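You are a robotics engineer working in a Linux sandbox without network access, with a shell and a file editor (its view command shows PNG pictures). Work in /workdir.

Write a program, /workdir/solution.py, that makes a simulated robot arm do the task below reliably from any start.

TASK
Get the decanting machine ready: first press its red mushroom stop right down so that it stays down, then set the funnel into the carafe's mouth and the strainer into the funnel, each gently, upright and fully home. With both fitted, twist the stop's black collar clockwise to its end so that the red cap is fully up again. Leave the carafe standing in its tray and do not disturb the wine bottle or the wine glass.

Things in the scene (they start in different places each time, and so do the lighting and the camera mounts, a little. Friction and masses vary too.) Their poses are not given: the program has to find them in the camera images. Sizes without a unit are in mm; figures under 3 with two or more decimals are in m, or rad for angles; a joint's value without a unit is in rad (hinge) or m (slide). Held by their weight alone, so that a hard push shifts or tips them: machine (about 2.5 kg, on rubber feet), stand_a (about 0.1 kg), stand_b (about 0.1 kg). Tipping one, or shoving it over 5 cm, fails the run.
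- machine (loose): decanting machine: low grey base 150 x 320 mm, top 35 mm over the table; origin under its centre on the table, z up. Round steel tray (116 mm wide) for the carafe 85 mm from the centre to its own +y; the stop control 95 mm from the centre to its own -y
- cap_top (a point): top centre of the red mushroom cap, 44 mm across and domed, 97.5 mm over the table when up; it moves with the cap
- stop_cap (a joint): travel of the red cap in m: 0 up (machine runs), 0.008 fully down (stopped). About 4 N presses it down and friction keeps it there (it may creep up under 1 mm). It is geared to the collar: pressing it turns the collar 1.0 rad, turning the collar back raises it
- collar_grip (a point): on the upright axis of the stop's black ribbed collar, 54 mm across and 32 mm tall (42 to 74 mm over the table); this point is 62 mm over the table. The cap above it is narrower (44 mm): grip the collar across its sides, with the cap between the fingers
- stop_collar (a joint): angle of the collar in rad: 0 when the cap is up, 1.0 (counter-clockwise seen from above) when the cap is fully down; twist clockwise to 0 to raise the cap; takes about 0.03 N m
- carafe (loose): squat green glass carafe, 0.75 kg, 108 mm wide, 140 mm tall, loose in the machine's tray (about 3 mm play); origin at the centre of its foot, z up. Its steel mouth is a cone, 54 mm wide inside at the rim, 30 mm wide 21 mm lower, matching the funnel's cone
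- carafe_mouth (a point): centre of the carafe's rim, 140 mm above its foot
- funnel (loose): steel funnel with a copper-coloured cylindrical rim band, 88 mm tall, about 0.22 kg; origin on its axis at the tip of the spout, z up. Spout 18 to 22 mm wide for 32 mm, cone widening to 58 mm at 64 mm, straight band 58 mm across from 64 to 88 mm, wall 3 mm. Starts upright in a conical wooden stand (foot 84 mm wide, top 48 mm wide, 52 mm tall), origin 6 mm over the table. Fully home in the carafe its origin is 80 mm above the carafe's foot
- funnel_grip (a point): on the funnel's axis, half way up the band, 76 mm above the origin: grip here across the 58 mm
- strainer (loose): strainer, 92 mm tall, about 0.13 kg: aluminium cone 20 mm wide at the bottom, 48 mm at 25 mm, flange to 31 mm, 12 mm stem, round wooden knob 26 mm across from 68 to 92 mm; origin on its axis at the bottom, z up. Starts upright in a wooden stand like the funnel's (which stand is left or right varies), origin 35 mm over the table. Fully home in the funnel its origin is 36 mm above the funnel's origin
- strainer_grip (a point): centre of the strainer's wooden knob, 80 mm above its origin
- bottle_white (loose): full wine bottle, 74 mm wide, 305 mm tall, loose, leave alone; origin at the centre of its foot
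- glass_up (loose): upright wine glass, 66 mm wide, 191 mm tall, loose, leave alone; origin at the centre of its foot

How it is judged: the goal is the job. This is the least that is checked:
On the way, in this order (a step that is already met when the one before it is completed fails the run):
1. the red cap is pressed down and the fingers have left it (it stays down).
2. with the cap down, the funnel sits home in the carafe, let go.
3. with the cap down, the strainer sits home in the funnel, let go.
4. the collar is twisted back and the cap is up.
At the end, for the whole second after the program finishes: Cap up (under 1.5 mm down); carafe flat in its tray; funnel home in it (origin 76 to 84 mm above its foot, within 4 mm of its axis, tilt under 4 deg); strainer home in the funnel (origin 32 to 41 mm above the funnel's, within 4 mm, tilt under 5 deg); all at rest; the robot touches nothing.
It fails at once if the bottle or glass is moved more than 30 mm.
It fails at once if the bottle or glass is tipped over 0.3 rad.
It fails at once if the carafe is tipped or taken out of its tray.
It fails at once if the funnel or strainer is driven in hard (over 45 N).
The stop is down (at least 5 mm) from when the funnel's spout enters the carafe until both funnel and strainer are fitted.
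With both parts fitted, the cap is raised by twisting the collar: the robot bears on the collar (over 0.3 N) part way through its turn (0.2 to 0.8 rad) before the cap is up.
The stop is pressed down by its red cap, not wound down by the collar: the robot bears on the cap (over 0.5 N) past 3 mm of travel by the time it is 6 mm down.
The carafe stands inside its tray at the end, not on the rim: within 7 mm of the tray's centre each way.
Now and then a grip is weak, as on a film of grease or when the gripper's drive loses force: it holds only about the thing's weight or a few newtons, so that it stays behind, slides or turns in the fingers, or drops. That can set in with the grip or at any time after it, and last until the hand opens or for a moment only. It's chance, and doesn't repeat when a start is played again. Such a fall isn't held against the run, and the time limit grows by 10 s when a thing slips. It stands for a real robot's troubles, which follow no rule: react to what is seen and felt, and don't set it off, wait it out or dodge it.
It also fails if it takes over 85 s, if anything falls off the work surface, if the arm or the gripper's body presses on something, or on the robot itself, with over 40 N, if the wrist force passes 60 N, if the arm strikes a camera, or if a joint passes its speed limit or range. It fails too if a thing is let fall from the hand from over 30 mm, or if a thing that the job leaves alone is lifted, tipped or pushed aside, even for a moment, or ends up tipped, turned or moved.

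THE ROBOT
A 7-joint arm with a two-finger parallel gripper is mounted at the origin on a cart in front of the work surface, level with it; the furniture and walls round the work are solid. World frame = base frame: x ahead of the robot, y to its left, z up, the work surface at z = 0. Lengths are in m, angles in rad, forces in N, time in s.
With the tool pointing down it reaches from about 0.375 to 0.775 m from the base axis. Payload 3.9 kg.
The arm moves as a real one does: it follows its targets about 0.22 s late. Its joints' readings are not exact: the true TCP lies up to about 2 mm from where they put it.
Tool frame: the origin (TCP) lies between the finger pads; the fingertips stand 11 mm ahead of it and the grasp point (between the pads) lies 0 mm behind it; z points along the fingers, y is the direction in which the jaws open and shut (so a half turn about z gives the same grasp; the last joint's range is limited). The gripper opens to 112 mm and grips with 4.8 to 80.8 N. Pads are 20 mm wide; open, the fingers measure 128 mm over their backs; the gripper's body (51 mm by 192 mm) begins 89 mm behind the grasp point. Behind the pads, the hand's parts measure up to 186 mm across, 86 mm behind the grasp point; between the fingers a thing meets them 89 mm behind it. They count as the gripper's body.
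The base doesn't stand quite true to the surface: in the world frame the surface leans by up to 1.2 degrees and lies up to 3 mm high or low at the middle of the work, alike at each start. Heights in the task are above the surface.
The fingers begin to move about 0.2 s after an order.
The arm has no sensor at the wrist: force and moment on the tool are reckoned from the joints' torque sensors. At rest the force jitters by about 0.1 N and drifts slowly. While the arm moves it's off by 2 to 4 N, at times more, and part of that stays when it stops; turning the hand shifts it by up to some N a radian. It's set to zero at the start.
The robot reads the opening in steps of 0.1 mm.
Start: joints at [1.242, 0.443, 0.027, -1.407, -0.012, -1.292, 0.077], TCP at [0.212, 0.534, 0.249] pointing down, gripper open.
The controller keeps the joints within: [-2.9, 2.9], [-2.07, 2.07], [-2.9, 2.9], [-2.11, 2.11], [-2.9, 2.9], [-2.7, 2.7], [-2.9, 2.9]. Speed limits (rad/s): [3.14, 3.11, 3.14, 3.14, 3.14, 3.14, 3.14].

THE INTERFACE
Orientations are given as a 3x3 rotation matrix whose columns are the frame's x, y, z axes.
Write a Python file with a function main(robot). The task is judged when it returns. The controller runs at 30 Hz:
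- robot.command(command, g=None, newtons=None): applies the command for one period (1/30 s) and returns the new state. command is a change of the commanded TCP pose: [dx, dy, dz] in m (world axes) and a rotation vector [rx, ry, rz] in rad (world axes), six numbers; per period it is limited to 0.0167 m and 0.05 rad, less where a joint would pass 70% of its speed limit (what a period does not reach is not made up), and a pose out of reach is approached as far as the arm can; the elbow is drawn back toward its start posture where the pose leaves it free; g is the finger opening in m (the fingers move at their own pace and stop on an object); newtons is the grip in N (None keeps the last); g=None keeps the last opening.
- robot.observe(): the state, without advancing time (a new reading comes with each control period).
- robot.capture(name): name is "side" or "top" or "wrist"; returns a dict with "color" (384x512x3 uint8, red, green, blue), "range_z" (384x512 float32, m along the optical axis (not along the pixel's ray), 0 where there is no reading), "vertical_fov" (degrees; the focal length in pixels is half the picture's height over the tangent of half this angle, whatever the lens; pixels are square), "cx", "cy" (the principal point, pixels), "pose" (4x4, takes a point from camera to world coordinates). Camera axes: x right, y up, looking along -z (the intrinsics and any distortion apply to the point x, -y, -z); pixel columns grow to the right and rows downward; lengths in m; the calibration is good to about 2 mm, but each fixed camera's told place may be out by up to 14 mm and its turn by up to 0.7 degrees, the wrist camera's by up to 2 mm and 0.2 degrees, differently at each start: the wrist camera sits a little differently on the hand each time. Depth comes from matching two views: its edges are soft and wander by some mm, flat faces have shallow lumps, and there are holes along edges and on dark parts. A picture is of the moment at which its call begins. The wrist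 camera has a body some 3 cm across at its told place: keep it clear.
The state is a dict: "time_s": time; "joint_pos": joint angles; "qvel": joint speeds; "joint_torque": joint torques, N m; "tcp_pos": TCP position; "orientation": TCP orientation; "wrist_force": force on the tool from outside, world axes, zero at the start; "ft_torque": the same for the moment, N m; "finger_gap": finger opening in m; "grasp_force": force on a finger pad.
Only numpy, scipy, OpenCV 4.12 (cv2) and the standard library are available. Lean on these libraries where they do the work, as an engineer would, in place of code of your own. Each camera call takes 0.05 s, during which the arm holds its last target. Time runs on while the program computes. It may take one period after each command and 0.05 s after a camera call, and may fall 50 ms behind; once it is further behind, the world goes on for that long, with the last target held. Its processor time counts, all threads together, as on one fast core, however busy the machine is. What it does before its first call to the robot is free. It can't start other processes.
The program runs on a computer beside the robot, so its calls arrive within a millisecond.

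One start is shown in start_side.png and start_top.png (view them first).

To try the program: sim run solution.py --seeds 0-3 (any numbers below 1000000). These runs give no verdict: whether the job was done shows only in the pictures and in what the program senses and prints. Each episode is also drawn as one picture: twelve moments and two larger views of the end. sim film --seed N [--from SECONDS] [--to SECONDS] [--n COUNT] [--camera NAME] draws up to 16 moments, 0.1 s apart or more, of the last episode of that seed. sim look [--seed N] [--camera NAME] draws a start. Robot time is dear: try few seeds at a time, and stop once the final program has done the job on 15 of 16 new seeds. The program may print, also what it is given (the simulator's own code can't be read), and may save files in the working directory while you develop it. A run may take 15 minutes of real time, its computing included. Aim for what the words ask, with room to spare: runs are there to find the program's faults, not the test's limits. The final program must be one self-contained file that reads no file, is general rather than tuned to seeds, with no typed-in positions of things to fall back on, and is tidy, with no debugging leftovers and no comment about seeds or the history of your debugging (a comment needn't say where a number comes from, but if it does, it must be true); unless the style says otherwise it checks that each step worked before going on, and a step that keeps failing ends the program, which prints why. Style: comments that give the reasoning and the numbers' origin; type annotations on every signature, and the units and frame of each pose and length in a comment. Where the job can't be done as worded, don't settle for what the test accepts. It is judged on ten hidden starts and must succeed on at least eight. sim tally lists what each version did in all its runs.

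View /workdir/start_side.png

View /workdir/start_top.png

```bash
cd /workdir; ls -la; sim --help; sim run --help; sim look --help; sim film --help; python3 -c "import numpy,scipy,cv2;print(numpy.__version__,scipy.__version__,cv2.__version__)"; nproc
```

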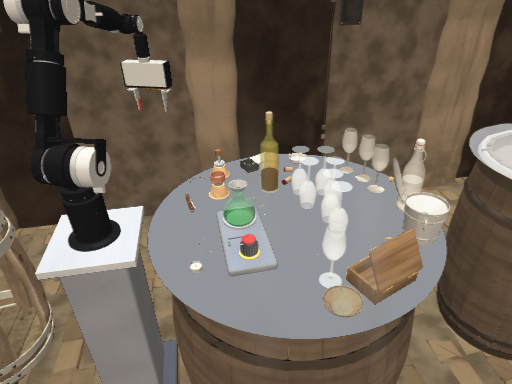

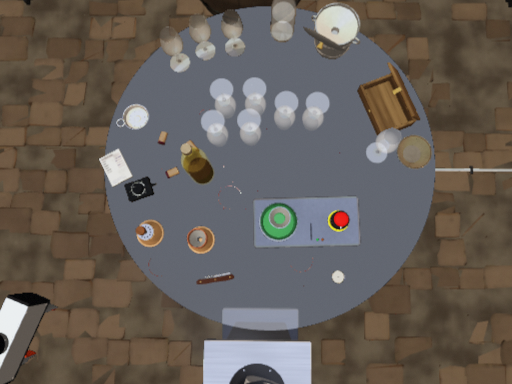

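```text
total 500
drwxr-xr-x  3 agent agent   4096 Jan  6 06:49 .
drwxr-xr-x 23 root  root    4096 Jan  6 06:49 ..
drwxr-xr-x  2 agent agent   4096 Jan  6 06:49 pics
-rw-r--r--  1 agent agent 253611 Jan  1  1970 start_side.png
-rw-r--r--  1 agent agent 242275 Jan  1  1970 start_top.png
usage: sim [-h] {run,look,film,tally} ...

positional arguments:
  {run,look,film,tally}

options:
  -h, --help            show this help message and exit
usage: sim run [-h] [--seeds SEEDS] [--film] program

positional arguments:
  program

options:
  -h, --help     show this help message and exit
  --seeds SEEDS
  --film
usage: sim look [-h] [--seed SEED] [--camera CAMERA]

options:
  -h, --help       show this help message and exit
  --seed SEED
  --camera CAMERA
usage: sim film [-h] [--seed SEED] [--from START] [--to STOP] [--n N]
                [--camera CAMERA]

options:
  -h, --help       show this help message and exit
  --seed SEED
  --from START
  --to STOP
  --n N
  --camera CAMERA
2.3.5 1.16.1 4.12.0
4
```

```bash
cd /workdir; for s in 1 2 3 4 5 6; do sim look --seed $s --camera top; done; sim look --seed 1 --camera wrist;  sim look --seed 1; ls pics; sim tally
```

```text
picture: /workdir/pics/look_1.png
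picture: /workdir/pics/look_2.png
picture: /workdir/pics/look_3.png
picture: /workdir/pics/look_4.png
picture: /workdir/pics/look_5.png
picture: /workdir/pics/look_6.png
picture: /workdir/pics/look_7.png
picture: /workdir/pics/look_8.png
look_1.png
look_2.png
look_3.png
look_4.png
look_5.png
look_6.png
look_7.png
look_8.png
no runs yet
```

```bash
cd /workdir; python3 -c "
import cv2,numpy as np
im=[cv2.imread(f'pics/look_{i}.png') for i in range(1,9)]
print([i.shape for i in im])
im=[cv2.resize(i,(512,384)) for i in im]
cv2.imwrite('m.png',np.vstack([np.hstack(im[0:3]),np.hstack(im[3:6]),np.hstack(im[6:8]+[im[0]*0])]))"
```

View /workdir/m.png

```text
[(384, 512, 3), (384, 512, 3), (384, 512, 3), (384, 512, 3), (384, 512, 3), (384, 512, 3), (384, 512, 3), (384, 512, 3)]
```

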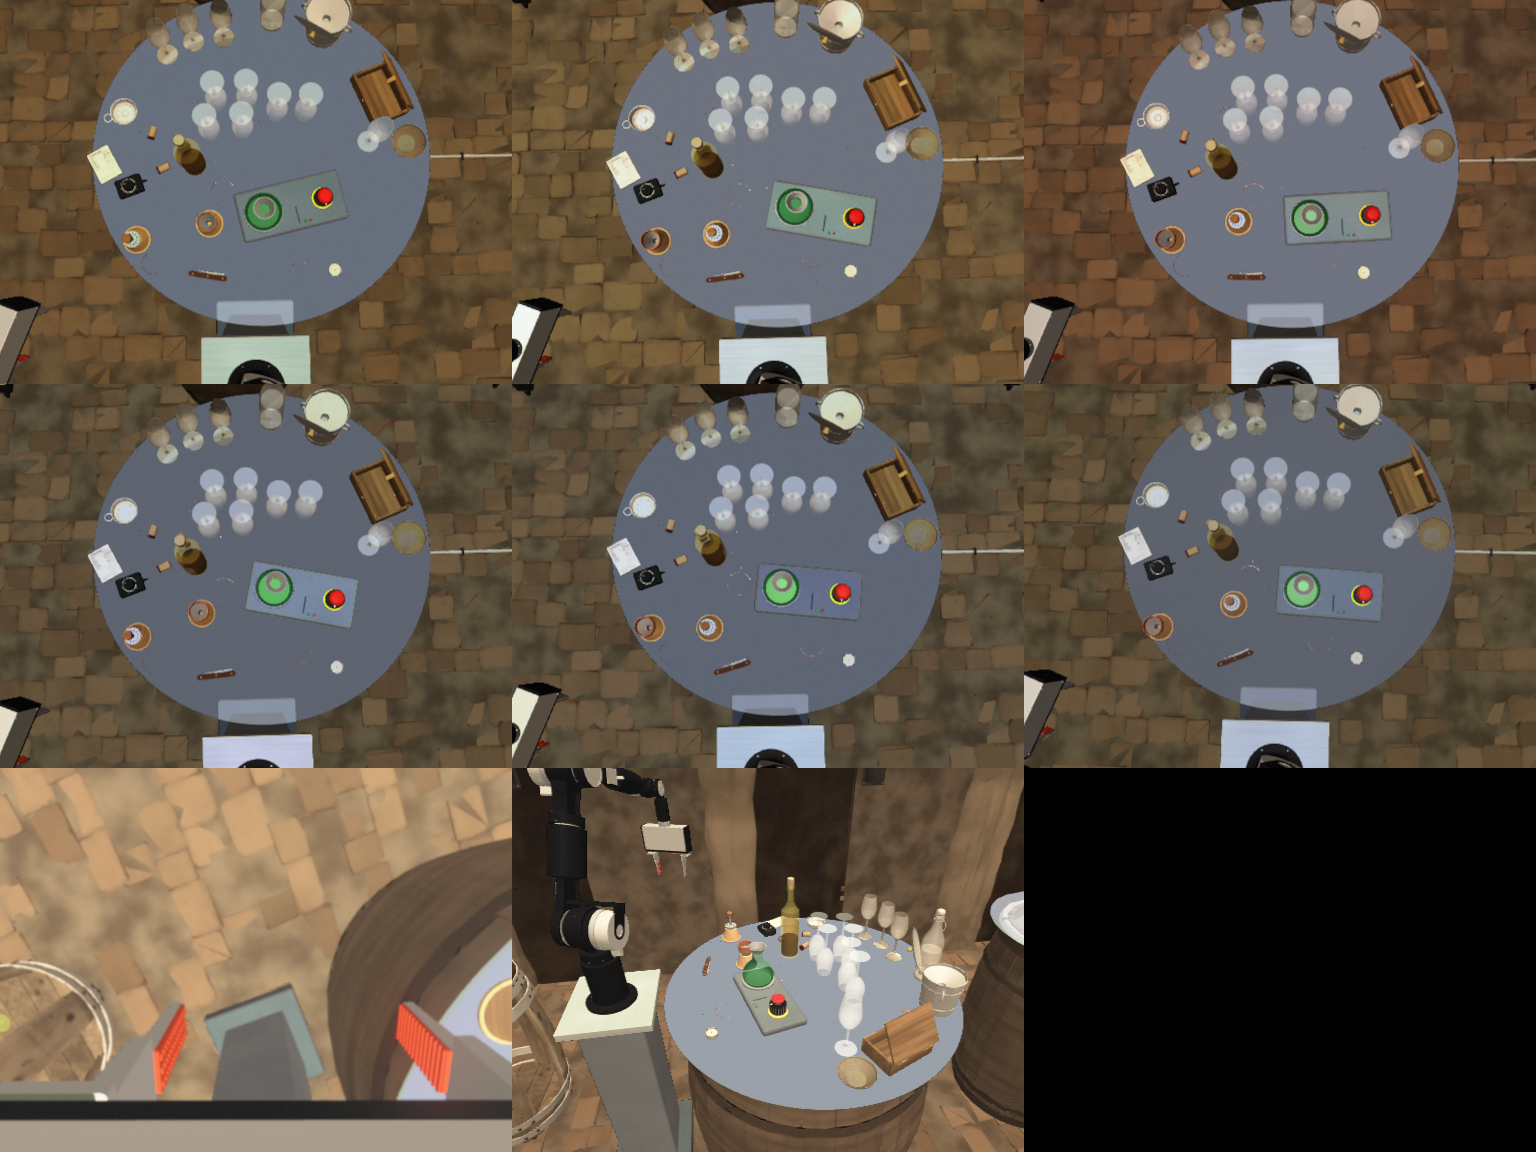

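```bash
cd /workdir; mkdir -p d; cat > probe0.py <<'E'
import numpy as np, pickle, time
def main(robot):
    np.set_printoptions(precision=4,suppress=True)
    s=robot.observe(); print(s)
    out={'s':s}
    for n in ('top','side','wrist'):
        c=robot.capture(n); out[n]=c
        print(n,c['vertical_fov'],c['cx'],c['cy'],list(c.keys()));print(c['pose'])
    T=np.eye(4);T[:3,:3]=s['orientation'];T[:3,3]=s['tcp_pos']
    print(np.linalg.inv(T)@out['wrist']['pose'])
    pickle.dump(out,open('d/p0_%d.pkl'%int(abs(out['top']['pose'][0,3])*1e6),'wb'))
E
sim run probe0.py --seeds 0-2; ls d
```

```text
seed 0: ran (1.45 s)
  peaks (forces smoothed over 0.04 s; joint_speed as a share of its limit): {'wrist_N': 0.02, 'joint_speed': 0.0}
  printed:
    {'time_s': 0.0, 'joint_pos': array([ 1.2419,  0.4435,  0.0275, -1.408 , -0.0121, -1.2916,  0.077 ]), 'qvel': array([-0.0016, -0.0008, -0.0013, -0.0001,  0.0013,  0.0026,  0.0003]), 'joint_torque': array([ -0.113 , -33.0783,  -1.557 ,  12.9677,  -0.7204,  -0.0206,
             0.0049]), 'tcp_pos': array([0.2119, 0.5341, 0.2488]), 'orientation': array([[ 0.3688,  0.9295, -0.0006],
           [ 0.9295, -0.3688, -0.0013],
           [-0.0014, -0.0001, -1.    ]]), 'wrist_force': array([0., 0., 0.]), 'ft_torque': array([-0.0041, -0.0027, -0.0062]), 'grasp_force': 0.0, 'finger_gap': 0.112034}
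    top 43.93828644011064 257.78761342302187 192.97070195364913 ['color', 'range_z', 'vertical_fov', 'cx', 'cy', 'pose']
    [[-0.0031  0.9898 -0.1421  0.4017]
     [-1.     -0.0039 -0.0053  0.0006]
     [-0.0058  0.1421  0.9898  1.4432]
     [ 0.      0.      0.      1.    ]]
    side 53.70890650901066 260.69545442381684 191.4547632032407 ['color', 'range_z', 'vertical_fov', 'cx', 'cy', 'pose']
    [[ 0.9838  0.1167 -0.136   0.387 ]
     [-0.1767  0.5071 -0.8436 -1.1196]
     [-0.0295  0.8539  0.5195  0.8041]
     [ 0.      0.      0.      1.    ]]
    wrist 53.23319899632717 261.2917222023812 196.64413959201337 ['color', 'range_z', 'vertical_fov', 'cx', 'cy', 'pose']
    [[ 0.929   0.3574  0.096   0.2263]
     [-0.3701  0.8962  0.2447  0.6165]
     [ 0.0014 -0.2629  0.9648  0.4276]
     [ 0.      0.      0.      1.    ]]
    [[-0.0014  0.9652  0.2615  0.0816]
     [ 1.      0.0017 -0.001  -0.017 ]
     [-0.0014  0.2615 -0.9652 -0.1789]
     [ 0.      0.      0.      1.    ]]
seed 1: ran (1.45 s)
  peaks (forces smoothed over 0.04 s; joint_speed as a share of its limit): {'wrist_N': 0.02, 'joint_speed': 0.0}
  printed:
    {'time_s': 0.0, 'joint_pos': array([ 1.2419,  0.4435,  0.0275, -1.408 , -0.0121, -1.2916,  0.077 ]), 'qvel': array([-0.0014, -0.0001,  0.0018,  0.0013,  0.0015,  0.0014,  0.0008]), 'joint_torque': array([ -0.1122, -33.073 ,  -1.5545,  12.9741,  -0.7156,  -0.0186,
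             0.0048]), 'tcp_pos': array([0.2119, 0.5341, 0.2488]), 'orientation': array([[ 0.3688,  0.9295, -0.0006],
           [ 0.9295, -0.3688, -0.0013],
           [-0.0014, -0.0001, -1.    ]]), 'wrist_force': array([0., 0., 0.]), 'ft_torque': array([ 0.0061, -0.0139,  0.0041]), 'grasp_force': 0.0, 'finger_gap': 0.112034}
    top 43.93828644011064 257.78761342302187 192.97070195364913 ['color', 'range_z', 'vertical_fov', 'cx', 'cy', 'pose']
    [[-0.0189  0.9928 -0.1187  0.3915]
     [-0.9998 -0.0197 -0.0059 -0.007 ]
     [-0.0082  0.1185  0.9929  1.4323]
     [ 0.      0.      0.      1.    ]]
    side 53.70890650901066 260.69545442381684 191.4547632032407 ['color', 'range_z', 'vertical_fov', 'cx', 'cy', 'pose']
    [[ 0.9867  0.1018 -0.1268  0.4048]
     [-0.1618  0.5412 -0.8252 -1.1156]
     [-0.0154  0.8347  0.5505  0.8283]
     [ 0.      0.      0.      1.    ]]
    wrist 53.23319899632717 261.2917222023812 196.64413959201337 ['color', 'range_z', 'vertical_fov', 'cx', 'cy', 'pose']
    [[ 0.929   0.3574  0.096   0.2263]
     [-0.3701  0.8962  0.2447  0.6165]
     [ 0.0014 -0.2629  0.9648  0.4276]
     [ 0.      0.      0.      1.    ]]
    [[-0.0014  0.9652  0.2615  0.0816]
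     [ 1.      0.0017 -0.001  -0.017 ]
     [-0.0014  0.2615 -0.9652 -0.1789]
     [ 0.      0.      0.      1.    ]]
seed 2: ran (1.45 s)
  peaks (forces smoothed over 0.04 s; joint_speed as a share of its limit): {'wrist_N': 0.02, 'joint_speed': 0.0}
  printed:
    {'time_s': 0.0, 'joint_pos': array([ 1.2419,  0.4435,  0.0275, -1.408 , -0.0121, -1.2916,  0.077 ]), 'qvel': array([ 0.0011,  0.0005,  0.001 , -0.0013,  0.0013,  0.0005,  0.0003]), 'joint_torque': array([ -0.1131, -33.0779,  -1.5625,  12.9677,  -0.7189,  -0.0202,
            -0.0009]), 'tcp_pos': array([0.2119, 0.5342, 0.2488]), 'orientation': array([[ 0.3688,  0.9295, -0.0006],
           [ 0.9295, -0.3688, -0.0013],
           [-0.0014, -0.0001, -1.    ]]), 'wrist_force': array([0., 0., 0.]), 'ft_torque': array([ 0.0015,  0.008 , -0.0044]), 'grasp_force': 0.0, 'finger_gap': 0.112034}
    top 43.93828644011064 257.78761342302187 192.97070195364913 ['color', 'range_z', 'vertical_fov', 'cx', 'cy', 'pose']
    [[-0.0305  0.9894 -0.1422  0.3849]
     [-0.9994 -0.0325 -0.0118 -0.0186]
     [-0.0163  0.1417  0.9898  1.4701]
     [ 0.      0.      0.      1.    ]]
    side 53.70890650901066 260.69545442381684 191.4547632032407 ['color', 'range_z', 'vertical_fov', 'cx', 'cy', 'pose']
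    [[ 0.986   0.0972 -0.1359  0.4121]
     [-0.1664  0.5035 -0.8478 -1.1157]
     [-0.014   0.8585  0.5126  0.8248]
     [ 0.      0.      0.      1.    ]]
    wrist 53.23319899632717 261.2917222023812 196.64413959201337 ['color', 'range_z', 'vertical_fov', 'cx', 'cy', 'pose']
    [[ 0.929   0.3574  0.096   0.2263]
     [-0.3701  0.8962  0.2447  0.6165]
     [ 0.0014 -0.2629  0.9648  0.4276]
     [ 0.      0.      0.      1.    ]]
    [[-0.0014  0.9652  0.2615  0.0816]
     [ 1.      0.0017 -0.001  -0.017 ]
     [-0.0014  0.2615 -0.9652 -0.1789]
     [ 0.      0.      0.      1.    ]]
3 run
p0_384889.pkl
p0_391522.pkl
p0_401664.pkl
```

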